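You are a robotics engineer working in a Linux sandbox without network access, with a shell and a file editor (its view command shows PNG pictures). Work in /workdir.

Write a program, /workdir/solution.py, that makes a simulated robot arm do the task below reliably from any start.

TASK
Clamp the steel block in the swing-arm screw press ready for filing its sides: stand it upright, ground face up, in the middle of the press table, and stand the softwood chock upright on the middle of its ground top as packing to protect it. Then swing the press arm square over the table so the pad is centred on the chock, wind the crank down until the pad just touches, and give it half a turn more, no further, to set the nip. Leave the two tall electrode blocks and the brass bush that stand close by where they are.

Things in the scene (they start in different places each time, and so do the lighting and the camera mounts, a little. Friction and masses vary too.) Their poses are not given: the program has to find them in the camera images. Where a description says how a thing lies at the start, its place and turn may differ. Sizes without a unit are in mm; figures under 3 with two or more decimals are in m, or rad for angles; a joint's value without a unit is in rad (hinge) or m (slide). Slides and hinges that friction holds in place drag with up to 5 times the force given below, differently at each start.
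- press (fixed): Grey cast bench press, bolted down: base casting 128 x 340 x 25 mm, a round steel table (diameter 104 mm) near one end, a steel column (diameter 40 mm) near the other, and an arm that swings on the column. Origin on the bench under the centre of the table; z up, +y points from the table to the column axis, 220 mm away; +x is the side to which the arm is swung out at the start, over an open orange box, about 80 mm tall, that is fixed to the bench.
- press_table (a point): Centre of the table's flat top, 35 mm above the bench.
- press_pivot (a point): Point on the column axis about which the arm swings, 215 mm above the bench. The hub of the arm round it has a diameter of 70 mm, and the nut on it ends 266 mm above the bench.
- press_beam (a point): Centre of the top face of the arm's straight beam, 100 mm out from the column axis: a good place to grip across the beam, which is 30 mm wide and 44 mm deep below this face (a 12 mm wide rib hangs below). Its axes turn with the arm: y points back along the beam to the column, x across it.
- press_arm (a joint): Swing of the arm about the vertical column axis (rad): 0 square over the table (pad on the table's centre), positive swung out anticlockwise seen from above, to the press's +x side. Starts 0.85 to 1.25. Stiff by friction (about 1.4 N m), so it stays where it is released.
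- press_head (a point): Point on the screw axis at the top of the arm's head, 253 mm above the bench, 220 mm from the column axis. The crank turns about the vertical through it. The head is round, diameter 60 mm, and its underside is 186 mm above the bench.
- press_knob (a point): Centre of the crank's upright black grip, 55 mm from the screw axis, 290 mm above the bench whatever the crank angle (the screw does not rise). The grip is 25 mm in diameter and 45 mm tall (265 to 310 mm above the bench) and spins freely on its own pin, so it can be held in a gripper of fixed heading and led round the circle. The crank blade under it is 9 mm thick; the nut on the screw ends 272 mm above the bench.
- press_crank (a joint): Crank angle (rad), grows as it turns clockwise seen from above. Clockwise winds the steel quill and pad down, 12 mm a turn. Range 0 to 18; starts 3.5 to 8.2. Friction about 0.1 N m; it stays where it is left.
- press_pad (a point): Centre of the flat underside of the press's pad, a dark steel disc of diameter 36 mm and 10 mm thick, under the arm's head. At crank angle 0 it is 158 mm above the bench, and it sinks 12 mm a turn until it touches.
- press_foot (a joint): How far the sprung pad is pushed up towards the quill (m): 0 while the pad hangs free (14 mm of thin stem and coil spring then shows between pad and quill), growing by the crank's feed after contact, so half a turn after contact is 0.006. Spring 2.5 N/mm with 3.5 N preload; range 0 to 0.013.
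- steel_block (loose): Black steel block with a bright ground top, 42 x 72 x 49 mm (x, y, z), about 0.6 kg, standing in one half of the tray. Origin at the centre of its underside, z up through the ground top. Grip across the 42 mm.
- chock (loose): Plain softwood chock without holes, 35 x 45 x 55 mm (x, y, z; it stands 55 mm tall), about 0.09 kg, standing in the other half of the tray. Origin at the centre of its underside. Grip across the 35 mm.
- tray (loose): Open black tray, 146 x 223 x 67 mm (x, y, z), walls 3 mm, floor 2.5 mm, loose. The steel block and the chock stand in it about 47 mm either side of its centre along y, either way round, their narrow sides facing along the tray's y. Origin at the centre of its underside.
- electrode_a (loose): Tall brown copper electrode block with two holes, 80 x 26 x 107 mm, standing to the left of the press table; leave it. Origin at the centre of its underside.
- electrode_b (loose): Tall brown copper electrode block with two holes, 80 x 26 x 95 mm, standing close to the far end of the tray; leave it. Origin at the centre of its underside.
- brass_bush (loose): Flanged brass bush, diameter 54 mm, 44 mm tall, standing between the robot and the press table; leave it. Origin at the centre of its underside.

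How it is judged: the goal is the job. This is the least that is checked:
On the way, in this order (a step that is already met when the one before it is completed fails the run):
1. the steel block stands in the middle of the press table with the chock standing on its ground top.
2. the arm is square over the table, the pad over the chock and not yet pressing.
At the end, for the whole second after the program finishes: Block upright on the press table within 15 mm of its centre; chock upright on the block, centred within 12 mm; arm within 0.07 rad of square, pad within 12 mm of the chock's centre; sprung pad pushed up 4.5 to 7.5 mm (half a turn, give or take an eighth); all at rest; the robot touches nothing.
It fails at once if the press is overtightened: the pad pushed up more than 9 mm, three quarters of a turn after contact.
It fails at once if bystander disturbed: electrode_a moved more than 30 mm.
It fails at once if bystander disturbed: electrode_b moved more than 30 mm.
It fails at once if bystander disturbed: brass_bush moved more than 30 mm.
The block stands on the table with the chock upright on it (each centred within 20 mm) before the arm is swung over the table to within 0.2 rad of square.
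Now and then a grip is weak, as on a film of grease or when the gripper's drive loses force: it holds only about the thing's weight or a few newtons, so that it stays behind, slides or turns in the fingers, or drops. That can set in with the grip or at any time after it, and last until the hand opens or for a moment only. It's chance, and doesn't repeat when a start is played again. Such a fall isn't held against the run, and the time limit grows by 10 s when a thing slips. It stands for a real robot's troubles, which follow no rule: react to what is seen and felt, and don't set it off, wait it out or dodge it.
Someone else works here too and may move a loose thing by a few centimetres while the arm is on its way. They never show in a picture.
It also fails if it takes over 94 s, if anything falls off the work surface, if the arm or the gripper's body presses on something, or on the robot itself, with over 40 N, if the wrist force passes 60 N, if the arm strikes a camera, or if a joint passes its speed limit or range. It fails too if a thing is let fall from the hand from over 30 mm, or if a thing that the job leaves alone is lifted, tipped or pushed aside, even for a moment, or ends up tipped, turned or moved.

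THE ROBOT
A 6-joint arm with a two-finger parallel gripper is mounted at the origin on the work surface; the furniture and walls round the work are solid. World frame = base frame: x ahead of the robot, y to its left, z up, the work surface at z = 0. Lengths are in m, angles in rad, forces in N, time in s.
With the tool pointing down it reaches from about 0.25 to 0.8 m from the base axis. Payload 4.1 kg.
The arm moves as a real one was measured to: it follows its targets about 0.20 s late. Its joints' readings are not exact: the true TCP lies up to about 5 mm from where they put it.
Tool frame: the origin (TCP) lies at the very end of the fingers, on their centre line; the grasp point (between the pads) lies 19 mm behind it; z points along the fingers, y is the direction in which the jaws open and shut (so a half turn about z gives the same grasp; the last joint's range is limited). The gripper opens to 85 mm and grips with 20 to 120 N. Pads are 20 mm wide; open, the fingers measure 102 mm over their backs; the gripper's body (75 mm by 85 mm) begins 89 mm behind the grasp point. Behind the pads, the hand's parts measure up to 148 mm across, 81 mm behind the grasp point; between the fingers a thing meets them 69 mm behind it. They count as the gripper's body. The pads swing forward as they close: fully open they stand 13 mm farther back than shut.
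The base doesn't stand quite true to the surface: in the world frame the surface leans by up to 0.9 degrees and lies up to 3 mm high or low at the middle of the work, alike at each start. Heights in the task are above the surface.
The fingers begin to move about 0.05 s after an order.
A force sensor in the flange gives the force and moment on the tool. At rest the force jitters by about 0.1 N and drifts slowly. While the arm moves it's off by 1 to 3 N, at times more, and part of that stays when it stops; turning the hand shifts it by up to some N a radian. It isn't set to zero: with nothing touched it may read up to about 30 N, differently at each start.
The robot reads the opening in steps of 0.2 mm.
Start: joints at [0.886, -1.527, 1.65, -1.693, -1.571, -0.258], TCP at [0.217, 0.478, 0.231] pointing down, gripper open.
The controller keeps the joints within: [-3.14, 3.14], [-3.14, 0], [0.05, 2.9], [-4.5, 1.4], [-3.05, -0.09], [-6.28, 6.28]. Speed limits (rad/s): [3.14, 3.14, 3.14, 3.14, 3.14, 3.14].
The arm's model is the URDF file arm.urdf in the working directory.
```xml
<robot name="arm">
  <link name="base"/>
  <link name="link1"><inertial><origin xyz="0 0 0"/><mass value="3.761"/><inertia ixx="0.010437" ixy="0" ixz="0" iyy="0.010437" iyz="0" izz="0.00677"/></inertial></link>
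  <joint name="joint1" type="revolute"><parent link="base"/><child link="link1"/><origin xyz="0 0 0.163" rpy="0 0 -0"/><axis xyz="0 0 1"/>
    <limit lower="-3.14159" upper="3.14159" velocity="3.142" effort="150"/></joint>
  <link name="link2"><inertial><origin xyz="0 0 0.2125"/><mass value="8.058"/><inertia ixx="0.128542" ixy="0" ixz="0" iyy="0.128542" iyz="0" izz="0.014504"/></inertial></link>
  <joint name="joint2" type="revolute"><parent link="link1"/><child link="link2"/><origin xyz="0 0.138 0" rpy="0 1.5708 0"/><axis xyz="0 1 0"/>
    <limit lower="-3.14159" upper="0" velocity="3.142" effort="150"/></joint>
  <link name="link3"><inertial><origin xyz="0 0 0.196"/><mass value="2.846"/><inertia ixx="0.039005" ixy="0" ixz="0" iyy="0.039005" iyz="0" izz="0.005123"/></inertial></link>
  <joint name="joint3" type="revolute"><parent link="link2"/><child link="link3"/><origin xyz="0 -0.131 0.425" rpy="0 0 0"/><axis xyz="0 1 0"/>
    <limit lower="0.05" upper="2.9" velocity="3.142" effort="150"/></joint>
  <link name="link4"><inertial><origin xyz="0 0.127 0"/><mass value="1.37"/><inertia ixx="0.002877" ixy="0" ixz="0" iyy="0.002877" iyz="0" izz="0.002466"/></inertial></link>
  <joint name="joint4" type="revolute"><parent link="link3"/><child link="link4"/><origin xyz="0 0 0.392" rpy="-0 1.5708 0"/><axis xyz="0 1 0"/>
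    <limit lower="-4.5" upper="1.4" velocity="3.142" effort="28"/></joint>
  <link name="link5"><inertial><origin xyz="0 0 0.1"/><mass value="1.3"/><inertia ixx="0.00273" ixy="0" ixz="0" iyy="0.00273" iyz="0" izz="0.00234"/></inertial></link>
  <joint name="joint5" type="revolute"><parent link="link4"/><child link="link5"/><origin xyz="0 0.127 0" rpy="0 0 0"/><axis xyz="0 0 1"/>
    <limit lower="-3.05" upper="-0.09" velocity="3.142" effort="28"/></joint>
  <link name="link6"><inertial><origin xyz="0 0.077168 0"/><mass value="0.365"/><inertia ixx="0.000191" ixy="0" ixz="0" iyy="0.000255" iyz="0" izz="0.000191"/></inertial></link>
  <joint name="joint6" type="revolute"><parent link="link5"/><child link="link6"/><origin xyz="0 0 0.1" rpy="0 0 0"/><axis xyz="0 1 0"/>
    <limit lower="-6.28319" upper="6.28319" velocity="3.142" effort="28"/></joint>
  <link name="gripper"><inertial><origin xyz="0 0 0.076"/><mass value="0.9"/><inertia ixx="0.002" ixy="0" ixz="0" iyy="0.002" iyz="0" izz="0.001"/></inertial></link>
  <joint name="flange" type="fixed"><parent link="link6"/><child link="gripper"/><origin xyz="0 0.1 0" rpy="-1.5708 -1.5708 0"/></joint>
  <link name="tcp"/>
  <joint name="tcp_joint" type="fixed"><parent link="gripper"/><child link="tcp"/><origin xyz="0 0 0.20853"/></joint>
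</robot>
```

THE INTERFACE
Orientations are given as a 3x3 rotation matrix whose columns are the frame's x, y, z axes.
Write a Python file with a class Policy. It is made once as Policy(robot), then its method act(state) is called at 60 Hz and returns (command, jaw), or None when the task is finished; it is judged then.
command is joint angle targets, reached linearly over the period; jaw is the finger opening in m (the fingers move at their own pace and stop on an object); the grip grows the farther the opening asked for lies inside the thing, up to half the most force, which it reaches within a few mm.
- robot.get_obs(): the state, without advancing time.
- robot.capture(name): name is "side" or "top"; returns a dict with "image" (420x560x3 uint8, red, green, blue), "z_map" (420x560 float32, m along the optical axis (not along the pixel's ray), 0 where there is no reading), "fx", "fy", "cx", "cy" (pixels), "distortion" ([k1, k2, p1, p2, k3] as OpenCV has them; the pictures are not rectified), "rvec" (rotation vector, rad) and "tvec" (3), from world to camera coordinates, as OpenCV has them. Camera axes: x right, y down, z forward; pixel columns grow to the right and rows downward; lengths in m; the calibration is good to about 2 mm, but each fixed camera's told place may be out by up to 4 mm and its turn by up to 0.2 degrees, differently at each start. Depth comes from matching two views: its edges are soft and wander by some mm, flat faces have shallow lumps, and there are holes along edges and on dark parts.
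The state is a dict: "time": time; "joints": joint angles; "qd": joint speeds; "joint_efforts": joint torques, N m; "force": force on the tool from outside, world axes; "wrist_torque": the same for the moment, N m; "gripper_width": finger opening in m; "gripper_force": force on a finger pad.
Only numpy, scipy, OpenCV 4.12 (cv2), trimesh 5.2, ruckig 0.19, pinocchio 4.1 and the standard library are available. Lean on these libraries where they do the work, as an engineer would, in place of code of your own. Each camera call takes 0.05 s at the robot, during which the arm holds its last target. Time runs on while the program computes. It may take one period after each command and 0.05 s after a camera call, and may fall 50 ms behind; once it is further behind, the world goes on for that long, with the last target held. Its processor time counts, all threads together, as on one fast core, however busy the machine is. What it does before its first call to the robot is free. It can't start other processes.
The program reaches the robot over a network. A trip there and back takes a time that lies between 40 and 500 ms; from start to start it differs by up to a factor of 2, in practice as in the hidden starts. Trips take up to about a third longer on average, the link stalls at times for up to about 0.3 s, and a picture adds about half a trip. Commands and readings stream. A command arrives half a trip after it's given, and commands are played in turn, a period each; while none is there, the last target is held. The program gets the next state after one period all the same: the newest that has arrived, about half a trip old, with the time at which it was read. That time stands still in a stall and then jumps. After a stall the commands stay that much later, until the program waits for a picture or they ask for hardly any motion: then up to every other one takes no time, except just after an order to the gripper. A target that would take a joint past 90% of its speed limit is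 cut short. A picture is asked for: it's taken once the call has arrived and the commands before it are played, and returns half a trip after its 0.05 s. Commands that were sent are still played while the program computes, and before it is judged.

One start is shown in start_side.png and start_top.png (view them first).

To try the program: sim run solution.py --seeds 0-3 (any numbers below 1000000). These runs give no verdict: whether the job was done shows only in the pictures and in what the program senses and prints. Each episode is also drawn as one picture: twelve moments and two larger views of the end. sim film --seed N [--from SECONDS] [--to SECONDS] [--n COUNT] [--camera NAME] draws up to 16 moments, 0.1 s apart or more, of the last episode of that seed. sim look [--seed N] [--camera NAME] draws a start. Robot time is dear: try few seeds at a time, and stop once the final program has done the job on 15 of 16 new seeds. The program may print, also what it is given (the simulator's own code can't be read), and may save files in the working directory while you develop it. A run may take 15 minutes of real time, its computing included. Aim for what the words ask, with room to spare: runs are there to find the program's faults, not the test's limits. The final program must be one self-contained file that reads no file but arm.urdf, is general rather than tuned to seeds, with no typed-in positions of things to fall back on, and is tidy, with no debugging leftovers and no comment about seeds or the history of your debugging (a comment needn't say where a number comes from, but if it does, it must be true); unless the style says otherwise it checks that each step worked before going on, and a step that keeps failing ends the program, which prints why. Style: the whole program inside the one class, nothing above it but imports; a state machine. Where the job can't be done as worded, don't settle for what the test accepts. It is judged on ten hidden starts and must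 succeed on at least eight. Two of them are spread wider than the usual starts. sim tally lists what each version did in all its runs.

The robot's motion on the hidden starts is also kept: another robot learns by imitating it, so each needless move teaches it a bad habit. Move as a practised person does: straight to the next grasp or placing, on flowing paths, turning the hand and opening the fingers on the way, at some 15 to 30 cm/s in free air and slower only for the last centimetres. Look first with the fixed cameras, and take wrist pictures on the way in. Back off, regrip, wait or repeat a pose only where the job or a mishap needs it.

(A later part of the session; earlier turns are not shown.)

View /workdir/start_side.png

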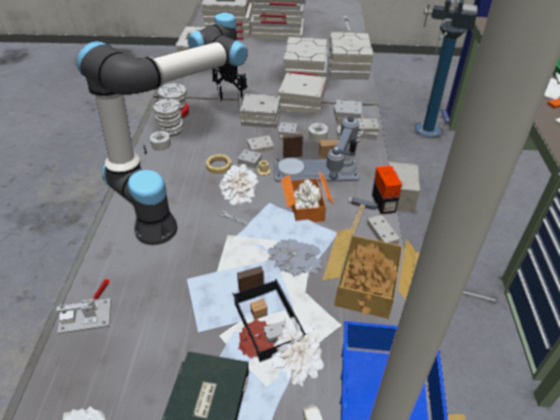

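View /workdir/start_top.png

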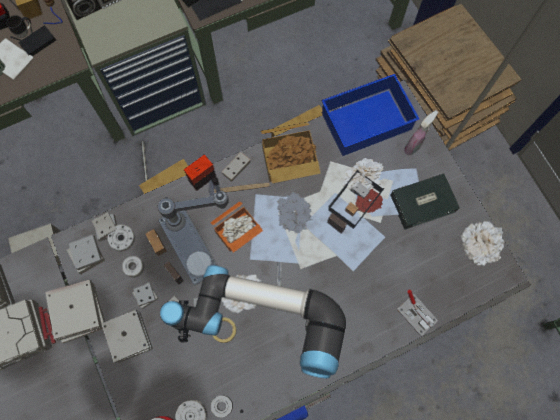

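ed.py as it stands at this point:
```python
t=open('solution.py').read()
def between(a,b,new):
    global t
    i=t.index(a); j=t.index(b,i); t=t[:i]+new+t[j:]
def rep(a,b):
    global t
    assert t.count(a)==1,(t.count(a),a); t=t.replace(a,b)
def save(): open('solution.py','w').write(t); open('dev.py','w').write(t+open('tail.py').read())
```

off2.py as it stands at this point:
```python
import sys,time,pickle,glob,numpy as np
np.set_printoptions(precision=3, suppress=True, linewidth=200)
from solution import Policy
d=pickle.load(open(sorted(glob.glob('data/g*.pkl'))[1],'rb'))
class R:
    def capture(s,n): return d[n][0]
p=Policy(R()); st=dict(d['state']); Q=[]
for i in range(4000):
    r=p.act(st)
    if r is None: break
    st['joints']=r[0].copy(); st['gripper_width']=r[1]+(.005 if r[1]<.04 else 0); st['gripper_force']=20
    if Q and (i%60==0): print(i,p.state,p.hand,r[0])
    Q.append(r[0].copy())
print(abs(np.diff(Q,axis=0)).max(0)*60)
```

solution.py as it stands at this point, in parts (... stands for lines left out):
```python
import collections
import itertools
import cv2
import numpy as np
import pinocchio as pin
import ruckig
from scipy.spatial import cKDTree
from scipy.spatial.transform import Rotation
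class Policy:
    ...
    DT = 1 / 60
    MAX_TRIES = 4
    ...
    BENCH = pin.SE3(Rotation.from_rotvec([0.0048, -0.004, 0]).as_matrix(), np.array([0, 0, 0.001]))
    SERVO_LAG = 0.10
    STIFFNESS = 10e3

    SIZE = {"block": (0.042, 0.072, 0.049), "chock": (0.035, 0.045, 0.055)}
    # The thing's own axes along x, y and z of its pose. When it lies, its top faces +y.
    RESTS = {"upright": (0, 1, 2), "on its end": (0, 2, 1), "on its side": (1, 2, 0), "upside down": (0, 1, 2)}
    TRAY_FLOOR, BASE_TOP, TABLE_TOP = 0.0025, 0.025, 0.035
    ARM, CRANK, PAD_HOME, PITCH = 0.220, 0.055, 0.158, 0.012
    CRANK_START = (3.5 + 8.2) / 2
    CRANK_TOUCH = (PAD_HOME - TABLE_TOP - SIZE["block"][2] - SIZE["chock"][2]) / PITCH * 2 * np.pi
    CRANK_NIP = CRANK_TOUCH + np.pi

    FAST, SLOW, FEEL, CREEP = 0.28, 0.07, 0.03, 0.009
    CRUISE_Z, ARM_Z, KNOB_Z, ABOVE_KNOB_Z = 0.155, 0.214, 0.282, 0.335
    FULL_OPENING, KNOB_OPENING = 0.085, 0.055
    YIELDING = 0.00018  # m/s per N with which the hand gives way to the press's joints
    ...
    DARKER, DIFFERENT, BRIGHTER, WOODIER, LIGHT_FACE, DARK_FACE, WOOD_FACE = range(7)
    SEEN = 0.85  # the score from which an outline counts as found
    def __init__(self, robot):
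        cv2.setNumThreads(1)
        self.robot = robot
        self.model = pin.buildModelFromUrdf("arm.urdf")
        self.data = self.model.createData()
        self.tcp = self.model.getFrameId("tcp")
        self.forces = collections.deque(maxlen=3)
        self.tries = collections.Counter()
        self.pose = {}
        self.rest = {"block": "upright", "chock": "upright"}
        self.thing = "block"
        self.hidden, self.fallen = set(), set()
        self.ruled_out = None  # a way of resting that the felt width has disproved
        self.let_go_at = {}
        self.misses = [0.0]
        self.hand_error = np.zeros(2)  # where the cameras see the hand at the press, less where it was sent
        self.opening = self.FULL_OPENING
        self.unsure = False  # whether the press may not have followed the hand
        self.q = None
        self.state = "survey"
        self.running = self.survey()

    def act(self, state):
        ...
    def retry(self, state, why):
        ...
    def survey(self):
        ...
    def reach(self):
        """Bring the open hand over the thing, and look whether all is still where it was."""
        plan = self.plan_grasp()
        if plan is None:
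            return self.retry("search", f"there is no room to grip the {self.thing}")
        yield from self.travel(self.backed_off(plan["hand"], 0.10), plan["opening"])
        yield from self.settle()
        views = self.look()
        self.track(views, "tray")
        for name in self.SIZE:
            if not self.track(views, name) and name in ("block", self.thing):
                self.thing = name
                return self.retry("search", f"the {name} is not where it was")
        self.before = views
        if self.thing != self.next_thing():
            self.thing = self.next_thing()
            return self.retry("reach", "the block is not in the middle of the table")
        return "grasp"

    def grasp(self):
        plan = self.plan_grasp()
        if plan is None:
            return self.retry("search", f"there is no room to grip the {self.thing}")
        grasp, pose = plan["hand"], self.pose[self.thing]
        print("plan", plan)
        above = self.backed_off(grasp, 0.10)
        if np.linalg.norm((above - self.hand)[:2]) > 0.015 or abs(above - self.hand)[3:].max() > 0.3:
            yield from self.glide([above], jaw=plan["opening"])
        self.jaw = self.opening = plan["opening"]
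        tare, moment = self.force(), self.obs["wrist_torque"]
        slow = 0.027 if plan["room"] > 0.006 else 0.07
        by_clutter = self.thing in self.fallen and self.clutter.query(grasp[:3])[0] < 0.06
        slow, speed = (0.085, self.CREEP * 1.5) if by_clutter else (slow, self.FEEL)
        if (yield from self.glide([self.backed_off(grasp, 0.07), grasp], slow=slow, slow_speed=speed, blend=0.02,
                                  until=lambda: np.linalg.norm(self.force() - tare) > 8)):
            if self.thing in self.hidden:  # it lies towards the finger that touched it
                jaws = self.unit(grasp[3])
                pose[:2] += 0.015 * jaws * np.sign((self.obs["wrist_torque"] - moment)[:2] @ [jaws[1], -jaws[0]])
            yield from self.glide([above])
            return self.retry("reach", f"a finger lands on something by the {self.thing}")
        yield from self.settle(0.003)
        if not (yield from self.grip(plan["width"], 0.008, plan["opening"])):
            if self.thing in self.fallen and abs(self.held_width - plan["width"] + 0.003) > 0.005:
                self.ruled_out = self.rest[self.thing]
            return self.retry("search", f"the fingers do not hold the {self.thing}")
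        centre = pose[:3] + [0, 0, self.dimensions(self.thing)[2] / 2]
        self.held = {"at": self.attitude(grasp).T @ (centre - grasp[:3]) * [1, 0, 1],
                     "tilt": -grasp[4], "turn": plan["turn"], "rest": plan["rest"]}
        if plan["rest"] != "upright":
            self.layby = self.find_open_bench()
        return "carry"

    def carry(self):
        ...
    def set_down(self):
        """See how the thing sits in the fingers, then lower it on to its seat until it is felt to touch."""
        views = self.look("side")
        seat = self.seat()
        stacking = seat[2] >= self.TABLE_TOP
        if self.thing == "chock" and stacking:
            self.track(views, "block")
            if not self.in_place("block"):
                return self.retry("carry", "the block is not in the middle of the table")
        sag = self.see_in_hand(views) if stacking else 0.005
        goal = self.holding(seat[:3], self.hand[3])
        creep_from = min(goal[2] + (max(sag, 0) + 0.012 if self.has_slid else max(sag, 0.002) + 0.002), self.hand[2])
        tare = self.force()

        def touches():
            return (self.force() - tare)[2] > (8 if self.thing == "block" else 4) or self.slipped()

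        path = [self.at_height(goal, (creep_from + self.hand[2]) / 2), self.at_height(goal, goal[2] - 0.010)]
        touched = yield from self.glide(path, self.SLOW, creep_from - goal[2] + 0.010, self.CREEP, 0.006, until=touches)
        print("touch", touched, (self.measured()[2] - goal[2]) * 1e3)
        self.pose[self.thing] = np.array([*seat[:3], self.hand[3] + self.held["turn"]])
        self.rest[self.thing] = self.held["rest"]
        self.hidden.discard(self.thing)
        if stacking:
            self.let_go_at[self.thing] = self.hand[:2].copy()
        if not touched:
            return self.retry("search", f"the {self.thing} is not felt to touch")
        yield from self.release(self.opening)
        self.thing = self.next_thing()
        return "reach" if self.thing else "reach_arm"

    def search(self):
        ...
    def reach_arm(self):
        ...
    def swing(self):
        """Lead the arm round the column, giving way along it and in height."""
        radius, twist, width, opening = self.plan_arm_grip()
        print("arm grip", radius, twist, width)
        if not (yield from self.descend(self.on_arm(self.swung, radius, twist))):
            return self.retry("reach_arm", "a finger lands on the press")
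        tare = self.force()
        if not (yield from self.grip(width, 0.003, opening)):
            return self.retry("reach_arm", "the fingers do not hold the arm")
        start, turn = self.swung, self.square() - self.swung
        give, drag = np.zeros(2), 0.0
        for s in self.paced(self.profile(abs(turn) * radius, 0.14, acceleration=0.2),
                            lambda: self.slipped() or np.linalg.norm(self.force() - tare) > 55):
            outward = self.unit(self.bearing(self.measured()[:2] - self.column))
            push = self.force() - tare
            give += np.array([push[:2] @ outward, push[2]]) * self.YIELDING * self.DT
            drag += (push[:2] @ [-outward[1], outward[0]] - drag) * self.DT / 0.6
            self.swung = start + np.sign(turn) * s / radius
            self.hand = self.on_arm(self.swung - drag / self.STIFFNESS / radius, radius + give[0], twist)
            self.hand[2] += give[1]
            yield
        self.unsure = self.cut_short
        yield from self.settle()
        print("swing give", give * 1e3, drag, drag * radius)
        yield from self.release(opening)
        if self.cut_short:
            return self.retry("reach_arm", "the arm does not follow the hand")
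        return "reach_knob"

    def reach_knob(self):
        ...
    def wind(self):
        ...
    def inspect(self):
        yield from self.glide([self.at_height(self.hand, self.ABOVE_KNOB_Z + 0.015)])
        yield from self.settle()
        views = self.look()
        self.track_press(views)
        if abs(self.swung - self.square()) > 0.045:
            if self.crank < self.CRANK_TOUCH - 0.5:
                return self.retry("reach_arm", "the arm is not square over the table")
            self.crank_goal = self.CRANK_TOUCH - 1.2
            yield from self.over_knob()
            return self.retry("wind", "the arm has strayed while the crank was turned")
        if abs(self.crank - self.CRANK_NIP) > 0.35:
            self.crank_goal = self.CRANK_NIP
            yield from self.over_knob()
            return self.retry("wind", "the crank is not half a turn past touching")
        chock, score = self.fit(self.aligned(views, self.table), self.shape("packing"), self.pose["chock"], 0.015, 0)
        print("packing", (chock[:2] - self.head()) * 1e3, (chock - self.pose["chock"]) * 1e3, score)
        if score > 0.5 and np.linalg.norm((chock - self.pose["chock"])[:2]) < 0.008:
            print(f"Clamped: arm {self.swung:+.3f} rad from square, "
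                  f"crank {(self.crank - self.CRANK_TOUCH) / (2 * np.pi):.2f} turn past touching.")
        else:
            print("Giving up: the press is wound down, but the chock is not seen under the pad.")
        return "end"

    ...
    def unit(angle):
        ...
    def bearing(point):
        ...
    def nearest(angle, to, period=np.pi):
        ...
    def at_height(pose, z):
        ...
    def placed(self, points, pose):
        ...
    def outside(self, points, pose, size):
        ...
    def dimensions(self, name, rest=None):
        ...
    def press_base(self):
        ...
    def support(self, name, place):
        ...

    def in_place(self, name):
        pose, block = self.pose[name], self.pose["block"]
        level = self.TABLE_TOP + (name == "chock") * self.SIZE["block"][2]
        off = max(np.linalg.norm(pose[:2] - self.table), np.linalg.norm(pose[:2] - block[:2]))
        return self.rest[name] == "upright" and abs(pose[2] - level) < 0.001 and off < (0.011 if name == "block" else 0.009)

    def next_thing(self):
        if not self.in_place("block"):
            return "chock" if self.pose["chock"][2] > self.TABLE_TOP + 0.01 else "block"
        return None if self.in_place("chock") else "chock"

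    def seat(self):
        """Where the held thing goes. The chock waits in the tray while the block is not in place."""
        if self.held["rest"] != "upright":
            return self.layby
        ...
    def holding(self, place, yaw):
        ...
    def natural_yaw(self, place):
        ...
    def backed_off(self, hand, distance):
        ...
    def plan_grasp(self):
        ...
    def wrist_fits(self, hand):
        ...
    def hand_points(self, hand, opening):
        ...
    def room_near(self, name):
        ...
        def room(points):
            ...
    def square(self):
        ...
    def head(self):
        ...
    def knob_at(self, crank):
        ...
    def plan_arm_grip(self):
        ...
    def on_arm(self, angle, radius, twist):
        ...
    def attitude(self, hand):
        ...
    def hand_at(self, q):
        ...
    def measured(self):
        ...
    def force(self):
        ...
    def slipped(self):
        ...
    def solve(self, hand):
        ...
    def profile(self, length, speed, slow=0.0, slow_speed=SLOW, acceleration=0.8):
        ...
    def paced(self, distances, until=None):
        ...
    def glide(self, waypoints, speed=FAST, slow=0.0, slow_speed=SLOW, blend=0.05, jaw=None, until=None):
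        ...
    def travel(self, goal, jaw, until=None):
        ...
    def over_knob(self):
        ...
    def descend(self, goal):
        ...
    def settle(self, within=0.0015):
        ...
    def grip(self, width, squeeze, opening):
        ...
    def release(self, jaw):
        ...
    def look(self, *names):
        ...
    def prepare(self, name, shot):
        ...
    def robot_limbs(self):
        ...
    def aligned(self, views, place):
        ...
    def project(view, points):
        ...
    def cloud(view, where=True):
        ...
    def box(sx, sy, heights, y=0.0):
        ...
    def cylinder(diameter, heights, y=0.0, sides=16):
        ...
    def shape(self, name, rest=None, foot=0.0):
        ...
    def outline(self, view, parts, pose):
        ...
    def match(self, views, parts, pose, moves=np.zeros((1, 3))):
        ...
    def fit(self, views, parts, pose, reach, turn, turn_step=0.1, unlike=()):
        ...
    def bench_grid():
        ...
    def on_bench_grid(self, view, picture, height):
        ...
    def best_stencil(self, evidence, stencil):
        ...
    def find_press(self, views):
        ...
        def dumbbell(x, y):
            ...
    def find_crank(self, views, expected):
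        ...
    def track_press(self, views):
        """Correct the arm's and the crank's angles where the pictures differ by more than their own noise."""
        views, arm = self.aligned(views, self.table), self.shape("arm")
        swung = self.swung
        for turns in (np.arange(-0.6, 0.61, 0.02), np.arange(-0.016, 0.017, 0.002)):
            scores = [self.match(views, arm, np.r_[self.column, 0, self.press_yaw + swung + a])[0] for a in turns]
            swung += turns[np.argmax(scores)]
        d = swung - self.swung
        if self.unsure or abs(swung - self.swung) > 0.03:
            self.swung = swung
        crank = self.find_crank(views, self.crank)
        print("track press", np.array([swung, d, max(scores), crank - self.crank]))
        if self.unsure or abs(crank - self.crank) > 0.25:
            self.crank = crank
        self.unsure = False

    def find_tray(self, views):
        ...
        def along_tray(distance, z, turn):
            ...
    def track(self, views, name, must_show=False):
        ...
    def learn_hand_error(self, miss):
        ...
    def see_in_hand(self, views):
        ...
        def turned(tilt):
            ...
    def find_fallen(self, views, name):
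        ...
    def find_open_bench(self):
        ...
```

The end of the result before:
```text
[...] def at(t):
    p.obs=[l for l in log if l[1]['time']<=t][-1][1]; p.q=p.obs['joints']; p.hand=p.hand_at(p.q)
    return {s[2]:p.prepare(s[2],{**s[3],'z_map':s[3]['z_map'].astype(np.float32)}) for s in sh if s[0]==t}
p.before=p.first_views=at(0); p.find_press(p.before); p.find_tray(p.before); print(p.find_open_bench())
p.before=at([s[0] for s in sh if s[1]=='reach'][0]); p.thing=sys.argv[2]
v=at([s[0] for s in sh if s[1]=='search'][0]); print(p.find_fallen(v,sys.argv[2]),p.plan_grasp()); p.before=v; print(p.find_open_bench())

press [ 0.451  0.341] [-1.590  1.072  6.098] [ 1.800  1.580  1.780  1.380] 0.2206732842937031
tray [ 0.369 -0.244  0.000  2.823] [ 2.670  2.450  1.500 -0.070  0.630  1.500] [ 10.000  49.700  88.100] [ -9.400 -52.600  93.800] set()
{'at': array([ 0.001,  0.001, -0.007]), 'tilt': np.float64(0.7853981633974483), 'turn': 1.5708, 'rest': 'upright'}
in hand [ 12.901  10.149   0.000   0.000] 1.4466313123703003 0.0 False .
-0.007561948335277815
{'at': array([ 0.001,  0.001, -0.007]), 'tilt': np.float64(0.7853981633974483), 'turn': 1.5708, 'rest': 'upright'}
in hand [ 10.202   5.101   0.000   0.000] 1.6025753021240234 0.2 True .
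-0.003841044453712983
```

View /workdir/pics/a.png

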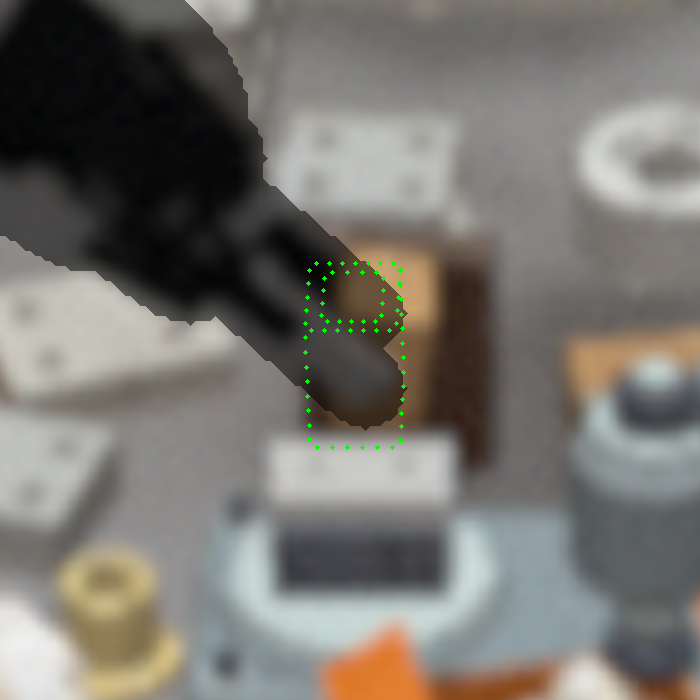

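```bash
cd /workdir && cp solution.py dbg_solution.py && cat > e8.py <<'EOF'
import re, ed
from ed import *
rep('''        for name in self.SIZE:
            if not self.track(views, name) and name in ("block", self.thing):
''','''        for name in ("chock",) if self.stacked() else self.SIZE:
            if not self.track(views, name) and name in ("block", self.thing):
''')
rep('''    def next_thing(self):
        if not self.in_place("block"):
            return "chock" if self.pose["chock"][2] > self.TABLE_TOP + 0.01 else "block"
''','''    def stacked(self):
        return self.pose["chock"][2] > self.TABLE_TOP + 0.01

    def next_thing(self):
        if not self.in_place("block"):
            return "chock" if self.stacked() else "block"
''')
rep('''        path = [self.at_height(goal, (creep_from + self.hand[2]) / 2), self.at_height(goal, goal[2] - 0.010)]
        touched = yield from self.glide(path, self.SLOW, creep_from - goal[2] + 0.010, self.CREEP, 0.006, until=touches)
''','''        path = [self.at_height(goal, (creep_from + self.hand[2]) / 2), self.at_height(goal, creep_to)]
        touched = yield from self.glide(path, self.SLOW, creep_from - creep_to, self.CREEP, 0.006, until=touches)
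''')
rep('''        tare = self.force()

        def touches():''','''        creep_to = goal[2] - 0.010 + np.clip(sag, -0.008, 0)
        tare = self.force()

        def touches():''')
rep('''        slow = 0.027 if plan["room"] > 0.006 else 0.07
        by_clutter = self.thing in self.fallen and self.clutter.query(grasp[:3])[0] < 0.06
        slow, speed = (0.085, self.CREEP * 1.5) if by_clutter else (slow, self.FEEL)
''','''        if self.thing in self.fallen and self.clutter.query(grasp[:3])[0] < 0.06:
            slow, speed = 0.085, 1.5 * self.CREEP
        else:
            slow, speed = 0.027 if plan["room"] > 0.006 else 0.07, self.FEEL
''')
ed.t=re.sub(r'\n *print\("(touch|arm grip|swing give|wind give|packing|press|tray|track press|placed|track|  moved\?|in hand|  fallen\?|plan)",.*','',ed.t)
ed.t=re.sub(r'\n *rel = lambda.*','',ed.t)
rep('''        d = swung - self.swung\n''','')
rep('''            print(f"Clamped: arm {self.swung:+.3f} rad from square, "
                  f"crank {(self.crank - self.CRANK_TOUCH) / (2 * np.pi):.2f} turn past touching.")
''','''            print("Clamped: the arm, the crank and the chock are where they should be.")
''')
rep('''    CRANK_TOUCH = (PAD''','''    # The pad's spring is too soft to be felt at the knob, so the touch is reckoned from the stack's height.
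    CRANK_TOUCH = (PAD''')
rep('''        self.q = None
''','''        self.cut_short = False  # whether the last move was stopped early
        self.has_slid = False  # whether the held thing may have moved in the fingers
        self.q = None
''')
save()
EOF
python3 e8.py; grep -n "print(" solution.py; awk 'length>120{print FILENAME":"NR": "length": "$0}' solution.py; python3 -m pyflakes solution.py 2>&1 | head
```

```text
103:            print(f"Giving up: {why}.")
105:        print(f"Trying again: {why}.")
330:            print("Clamped: the arm, the crank and the chock are where they should be.")
332:            print("Giving up: the press is wound down, but the chock is not seen under the pad.")
solution.py:366: 121:         return np.array([*(self.table + 0.1 * self.unit(self.press_yaw + np.pi / 2)), 0, self.press_yaw]), (0.128, 0.340)
solution.py:383: 124:         return self.rest[name] == "upright" and abs(pose[2] - level) < 0.001 and off < (0.011 if name == "block" else 0.009)
solution.py:658: 121:             self.held_width, self.held_force, self.has_slid = self.obs["gripper_width"], self.obs["gripper_force"], False
solution.py:732: 121:         return (np.column_stack([rays, np.ones(len(rays))]) * view["depth"][rows, columns, None] - view["t"]) @ view["R"]
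solution.py:795: 122:         return np.column_stack([u + du * share, v + dv * share, dv / length, -du / length, kind, weight * length / count])
solution.py:812: 126:                         self.LIGHT_FACE: lambda i: np.minimum(inner[:, i, 0] - view["grey"], 18 - inner[:, i, 3]).clip(max=0),
solution.py:899: 124:         self.skew = {tuple(self.table): {name: (centres[name] - centre + columns[name] - column)[:2] / 2 for name in views}}
solution.py:976: 127:         was = self.fit([{**old, "free": old["free"] * new["free"]} for old, new in zip(before, now)], shape, pose, 0.003, 0)[1]
```

```bash
cd /workdir && cat > e9.py <<'EOF'
from ed import *
rep('''        return np.array([*(self.table + 0.1 * self.unit(self.press_yaw + np.pi / 2)), 0, self.press_yaw]), (0.128, 0.340)
''','''        middle = self.table + 0.1 * self.unit(self.press_yaw + np.pi / 2)
        return np.array([*middle, 0, self.press_yaw]), (0.128, 0.340)
''')
rep('''        return self.rest[name] == "upright" and abs(pose[2] - level) < 0.001 and off < (0.011 if name == "block" else 0.009)
''','''        centred = off < (0.011 if name == "block" else 0.009)
        return centred and self.rest[name] == "upright" and abs(pose[2] - level) < 0.001
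''')
rep('''            self.held_width, self.held_force, self.has_slid = self.obs["gripper_width"], self.obs["gripper_force"], False
''','''            self.held_width, self.held_force = self.obs["gripper_width"], self.obs["gripper_force"]
            self.has_slid = False
''')
rep('''        return (np.column_stack([rays, np.ones(len(rays))]) * view["depth"][rows, columns, None] - view["t"]) @ view["R"]
''','''        points = np.column_stack([rays, np.ones(len(rays))]) * view["depth"][rows, columns, None]
        return (points - view["t"]) @ view["R"]
''')
rep('''        return np.column_stack([u + du * share, v + dv * share, dv / length, -du / length, kind, weight * length / count])
''','''        return np.column_stack([u + du * share, v + dv * share, dv / length, -du / length,
                                kind, weight * length / count])
''')
rep('''np.minimum(inner[:, i, 0] - view["grey"], 18 - inner[:, i, 3]).clip(max=0),
''','''np.minimum(inner[:, i, 0] - view["grey"],
                                                              18 - inner[:, i, 3]).clip(max=0),
''')
rep('''        self.skew = {tuple(self.table): {name: (centres[name] - centre + columns[name] - column)[:2] / 2 for name in views}}
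''','''        skew = {name: (centres[name] - centre + columns[name] - column)[:2] / 2 for name in views}
        self.skew = {tuple(self.table): skew}
''')
rep('''        was = self.fit([{**old, "free": old["free"] * new["free"]} for old, new in zip(before, now)], shape, pose, 0.003, 0)[1]
''','''        masked_alike = [{**old, "free": old["free"] * new["free"]} for old, new in zip(before, now)]
        was = self.fit(masked_alike, shape, pose, 0.003, 0)[1]
''')
save()
EOF
python3 e9.py; python3 off2.py 2>&1 | tail -5; sim run solution.py --seeds 100-103
```

```text
Trying again: the block is not to be seen.
1320 search [ 0.33  -0.072  0.24  -2.383  0.   ] [-0.559 -2.024  2.01  -1.557 -1.571  0.183]
1380 search [ 0.345  0.104  0.24  -1.881  0.   ] [-0.091 -1.955  1.969 -1.585 -1.571  0.219]
Giving up: the block is not to be seen.
[0.859 0.745 0.877 0.934 0.    0.508]
seed 100: ran (38.78 s, 1.05 s of it while the program computed)
  peaks (forces smoothed over 0.04 s; joint_speed as a share of its limit): {'wrist_N': 14.0, 'joint_speed': 0.42}
  printed:
    Clamped: the arm, the crank and the chock are where they should be.
seed 101: ran (38.73 s, 0.97 s of it while the program computed)
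  peaks (forces smoothed over 0.04 s; joint_speed as a share of its limit): {'wrist_N': 18.14, 'joint_speed': 0.41}
  printed:
    Clamped: the arm, the crank and the chock are where they should be.
seed 102: ran (39.38 s, 0.9 s of it while the program computed)
  peaks (forces smoothed over 0.04 s; joint_speed as a share of its limit): {'wrist_N': 16.88, 'joint_speed': 0.45}
  printed:
    Clamped: the arm, the crank and the chock are where they should be.
seed 103: ran (39.39 s, 0.93 s of it while the program computed)
  peaks (forces smoothed over 0.04 s; joint_speed as a share of its limit): {'wrist_N': 12.05, 'joint_speed': 0.41}
  printed:
    Clamped: the arm, the crank and the chock are where they should be.
seed 100 drawn, picture: /workdir/pics/film_55_100.png
seed 101 drawn, picture: /workdir/pics/film_55_101.png
seed 102 drawn, picture: /workdir/pics/film_55_102.png
seed 103 drawn, picture: /workdir/pics/film_55_103.png
4 run
```

View /workdir/pics/film_55_100.png

```bash
cd /workdir && cat fin.py; sim run solution.py --seeds 104-107
```

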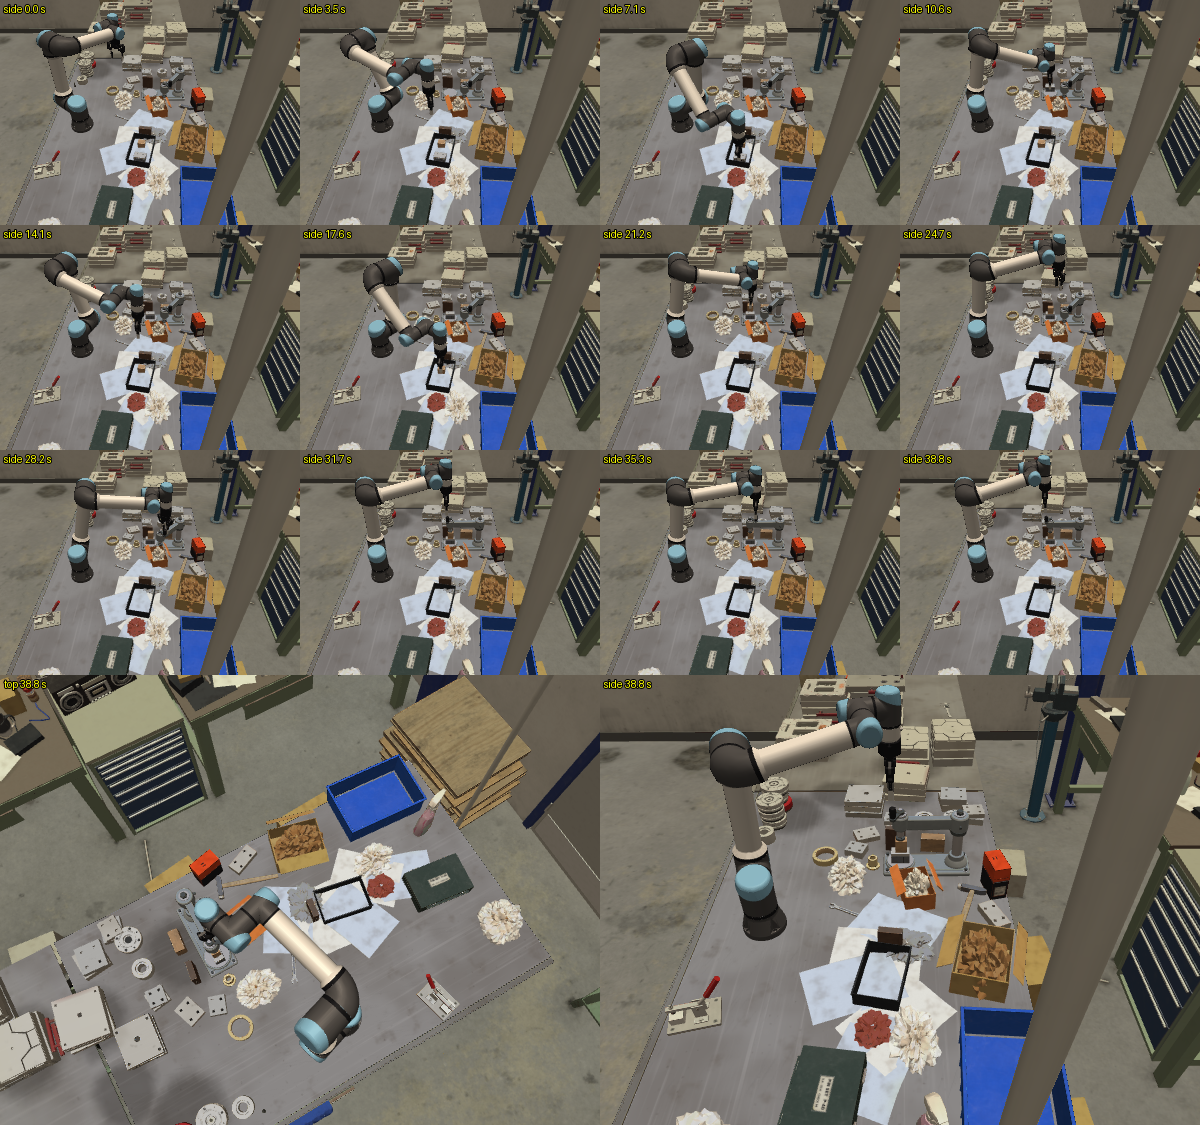

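```text
from lg import *; from ortho import proj
T=[]
for a in sys.argv[1:]:
    log,sh=load(a if '/' in a else int(a)); h=[l[2] for l in log if l[0]=='set_down'][-1]; col=[]
    for t,st,n,c,_ in [s for s in sh if s[1]=='reach_knob'][-1:]+sh[-2:]:
        u,v=np.round(proj(c,[h[0],h[1],.17 if n=='side' else .12])[0]).astype(int); r=38 if n=='side' else 25
        col.append(cv2.resize(np.ascontiguousarray(c['image'][v-r:v+r,u-r:u+r,::-1]),(400,400),interpolation=cv2.INTER_CUBIC))
    T.append(np.vstack(col))
cv2.imwrite('pics/a.png',np.hstack(T))
seed 104: ran (40.14 s, 0.84 s of it while the program computed)
  peaks (forces smoothed over 0.04 s; joint_speed as a share of its limit): {'wrist_N': 14.36, 'joint_speed': 0.42}
  printed:
    Clamped: the arm, the crank and the chock are where they should be.
seed 105: ran (40.27 s, 1.17 s of it while the program computed)
  peaks (forces smoothed over 0.04 s; joint_speed as a share of its limit): {'wrist_N': 16.57, 'joint_speed': 0.42}
  printed:
    Clamped: the arm, the crank and the chock are where they should be.
seed 106: ran (40.79 s, 0.78 s of it while the program computed)
  peaks (forces smoothed over 0.04 s; joint_speed as a share of its limit): {'wrist_N': 16.56, 'joint_speed': 0.41}
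  printed:
    Clamped: the arm, the crank and the chock are where they should be.
seed 107: ran (40.61 s, 0.93 s of it while the program computed)
  peaks (forces smoothed over 0.04 s; joint_speed as a share of its limit): {'wrist_N': 14.4, 'joint_speed': 0.42}
  printed:
    Clamped: the arm, the crank and the chock are where they should be.
seed 104 drawn, picture: /workdir/pics/film_59_104.png
seed 105 drawn, picture: /workdir/pics/film_59_105.png
seed 106 drawn, picture: /workdir/pics/film_59_106.png
seed 107 drawn, picture: /workdir/pics/film_59_107.png
4 run
```

```bash
cd /workdir && sim run solution.py --seeds 108-111 | grep -v drawn; sim run solution.py --seeds 112-115 | grep -v drawn
```

```text
seed 108: ran (39.42 s, 0.96 s of it while the program computed)
  peaks (forces smoothed over 0.04 s; joint_speed as a share of its limit): {'wrist_N': 14.34, 'joint_speed': 0.41}
  printed:
    Clamped: the arm, the crank and the chock are where they should be.
seed 109: ran (41.55 s, 1.23 s of it while the program computed)
  peaks (forces smoothed over 0.04 s; joint_speed as a share of its limit): {'wrist_N': 14.43, 'joint_speed': 0.41}
  printed:
    Clamped: the arm, the crank and the chock are where they should be.
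seed 110: ran (40.83 s, 0.74 s of it while the program computed)
  peaks (forces smoothed over 0.04 s; joint_speed as a share of its limit): {'wrist_N': 16.85, 'joint_speed': 0.41}
  printed:
    Trying again: the chock has slipped from the fingers.
    Clamped: the arm, the crank and the chock are where they should be.
seed 111: ran (40.58 s, 0.72 s of it while the program computed)
  peaks (forces smoothed over 0.04 s; joint_speed as a share of its limit): {'wrist_N': 15.65, 'joint_speed': 0.45}
  printed:
    Clamped: the arm, the crank and the chock are where they should be.
4 run
seed 112: ran (37.99 s, 1.43 s of it while the program computed)
  peaks (forces smoothed over 0.04 s; joint_speed as a share of its limit): {'wrist_N': 20.01, 'joint_speed': 0.41}
  printed:
    Clamped: the arm, the crank and the chock are where they should be.
seed 113: ran (41.38 s, 1.13 s of it while the program computed)
  peaks (forces smoothed over 0.04 s; joint_speed as a share of its limit): {'wrist_N': 14.12, 'joint_speed': 0.41}
  printed:
    Clamped: the arm, the crank and the chock are where they should be.
seed 114: ran (40.92 s, 1.01 s of it while the program computed)
  peaks (forces smoothed over 0.04 s; joint_speed as a share of its limit): {'wrist_N': 11.37, 'joint_speed': 0.43}
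  printed:
    Clamped: the arm, the crank and the chock are where they should be.
seed 115: ran (38.58 s, 1.21 s of it while the program computed)
  peaks (forces smoothed over 0.04 s; joint_speed as a share of its limit): {'wrist_N': 13.71, 'joint_speed': 0.41}
  printed:
    Clamped: the arm, the crank and the chock are where they should be.
4 run
```

```bash
cd /workdir && python3 -c "
import cv2,glob,numpy as np
T=[]
for s in range(100,116):
    im=cv2.imread(glob.glob('pics/film_*_%d.png'%s)[-1]); c=cv2.resize(im[780:910,850:990],None,fx=3.2,fy=3.2,interpolation=cv2.INTER_CUBIC)
    cv2.putText(c,str(s),(5,25),0,.8,(0,255,0),2); T.append(c)
cv2.imwrite('pics/a.png',np.vstack([np.hstack(T[i:i+4]) for i in range(0,16,4)]))"; sim tally | tail -5; grep -n -i "seed\|debug\|todo" solution.py; head -12 solution.py
```

View /workdir/pics/a.png

```text
version 12, inj_chock.py: 2 runs, on seeds 13,18; peak wrist force 61 N, highest fall 88 mm, largest shift of a thing to be left alone 0 mm
version 13, inj_block.py: 2 runs, on seeds 15,17; peak wrist force 26 N, highest fall 109 mm, largest shift of a thing to be left alone 0 mm
version 14, inj_chock.py: 1 runs, on seeds 13; peak wrist force 60 N, highest fall 100 mm, largest shift of a thing to be left alone 0 mm
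version 15, inj2.py: 1 runs, on seeds 13; peak wrist force 22 N, highest fall 100 mm, largest shift of a thing to be left alone 0 mm
version 16, solution.py as it stands: 16 runs, on seeds 100-115; peak wrist force 20 N, highest fall 0 mm, largest shift of a thing to be left alone 0 mm
import collections
import itertools

import cv2
import numpy as np
import pinocchio as pin
import ruckig
from scipy.spatial import cKDTree
from scipy.spatial.transform import Rotation


class Policy:
```

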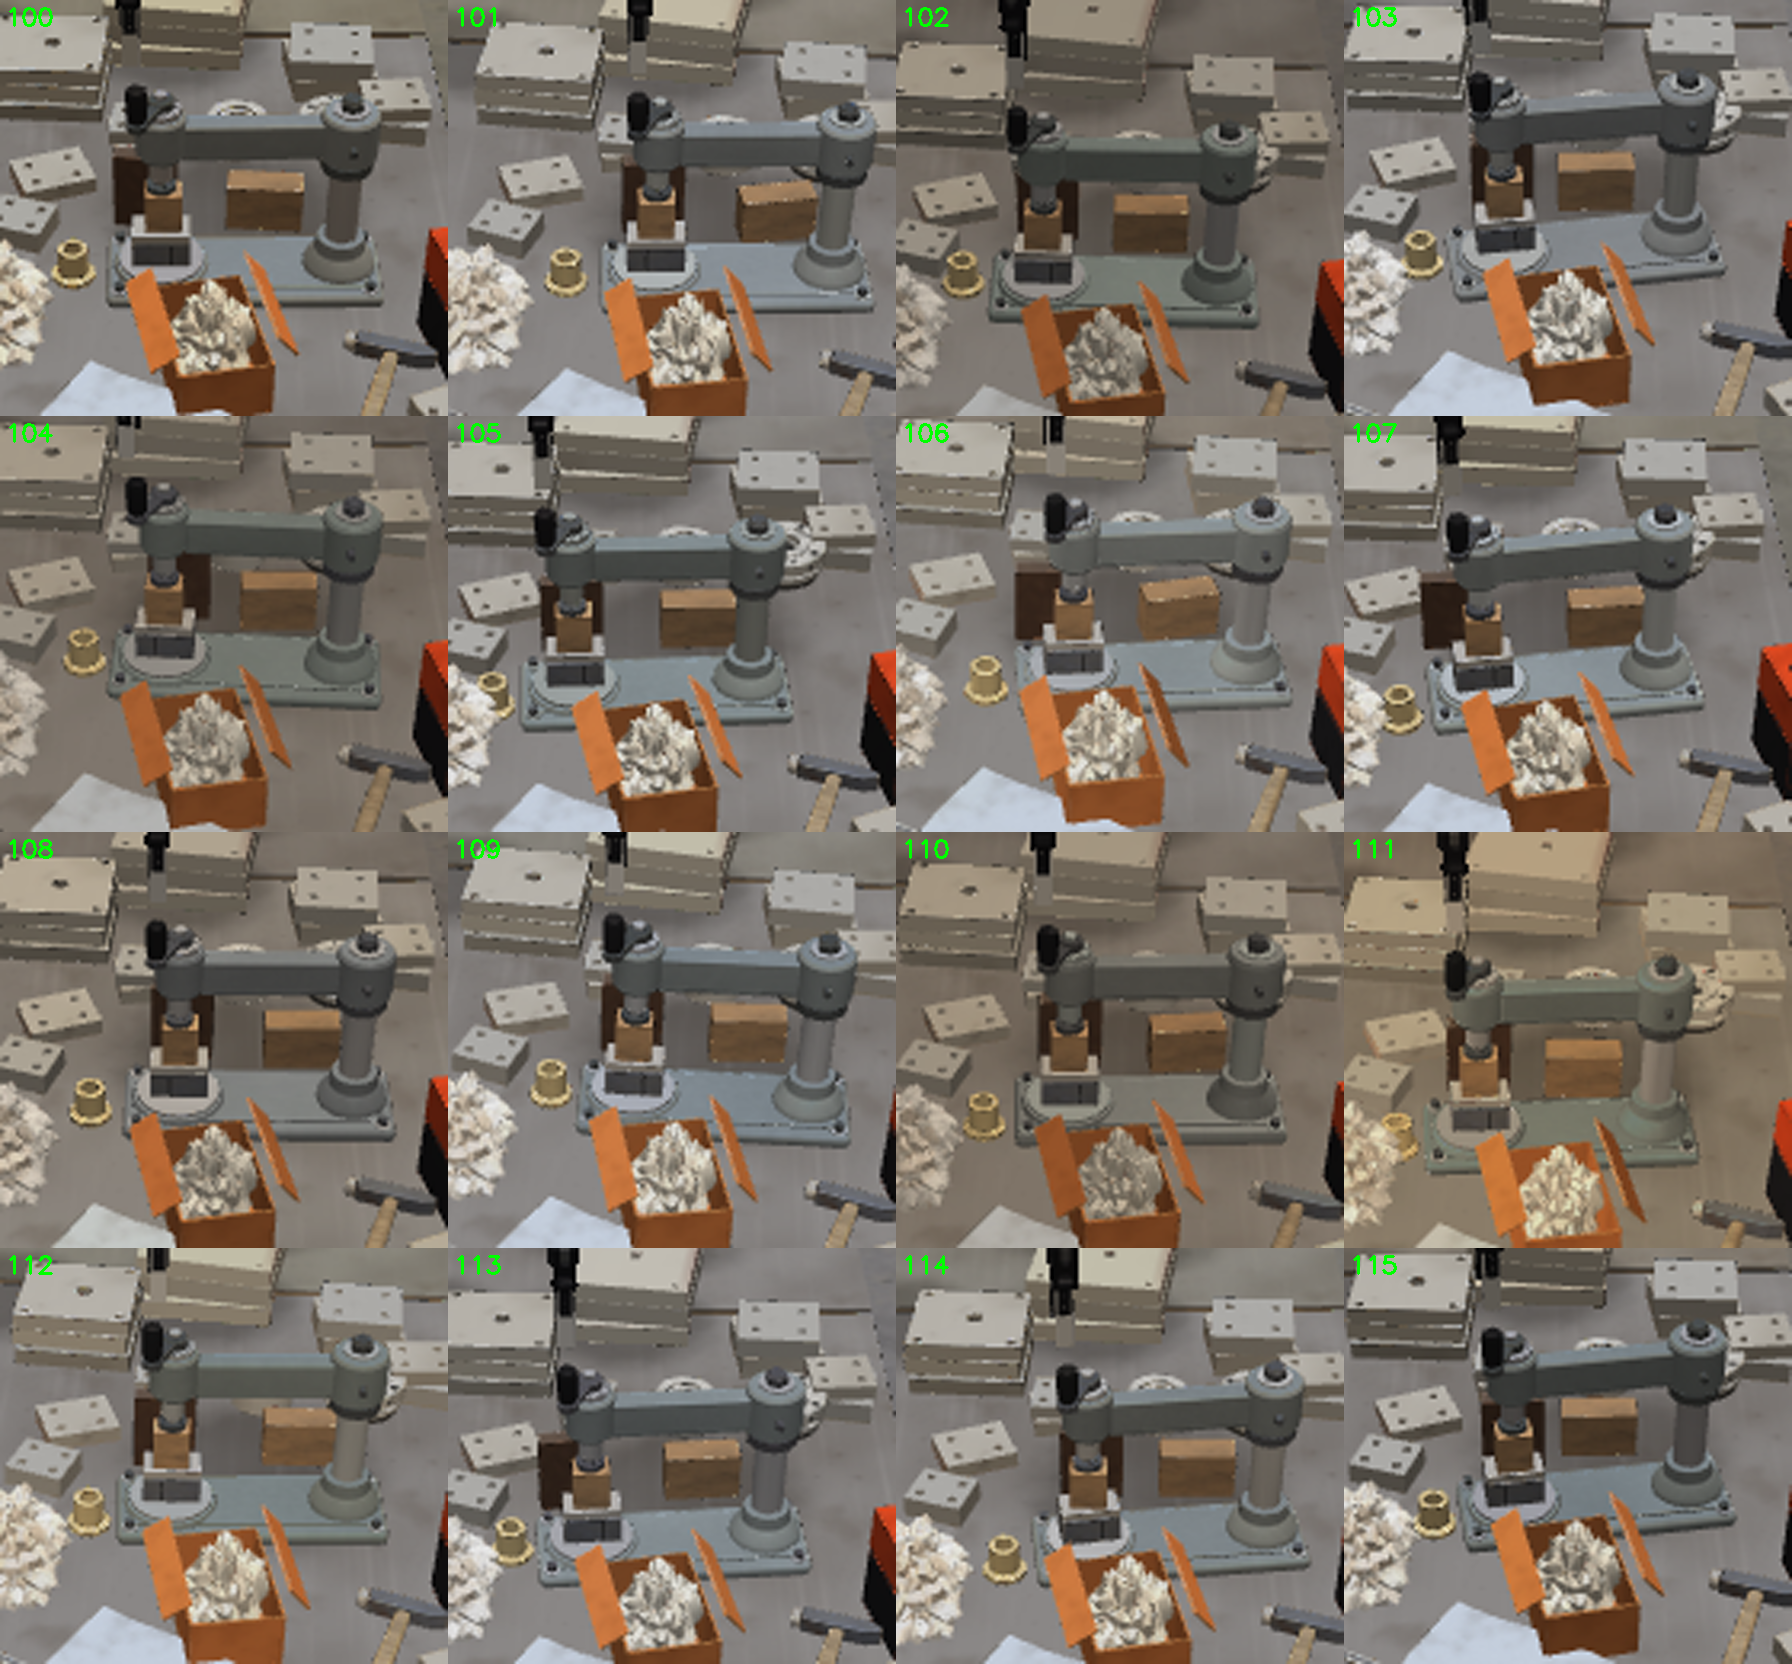

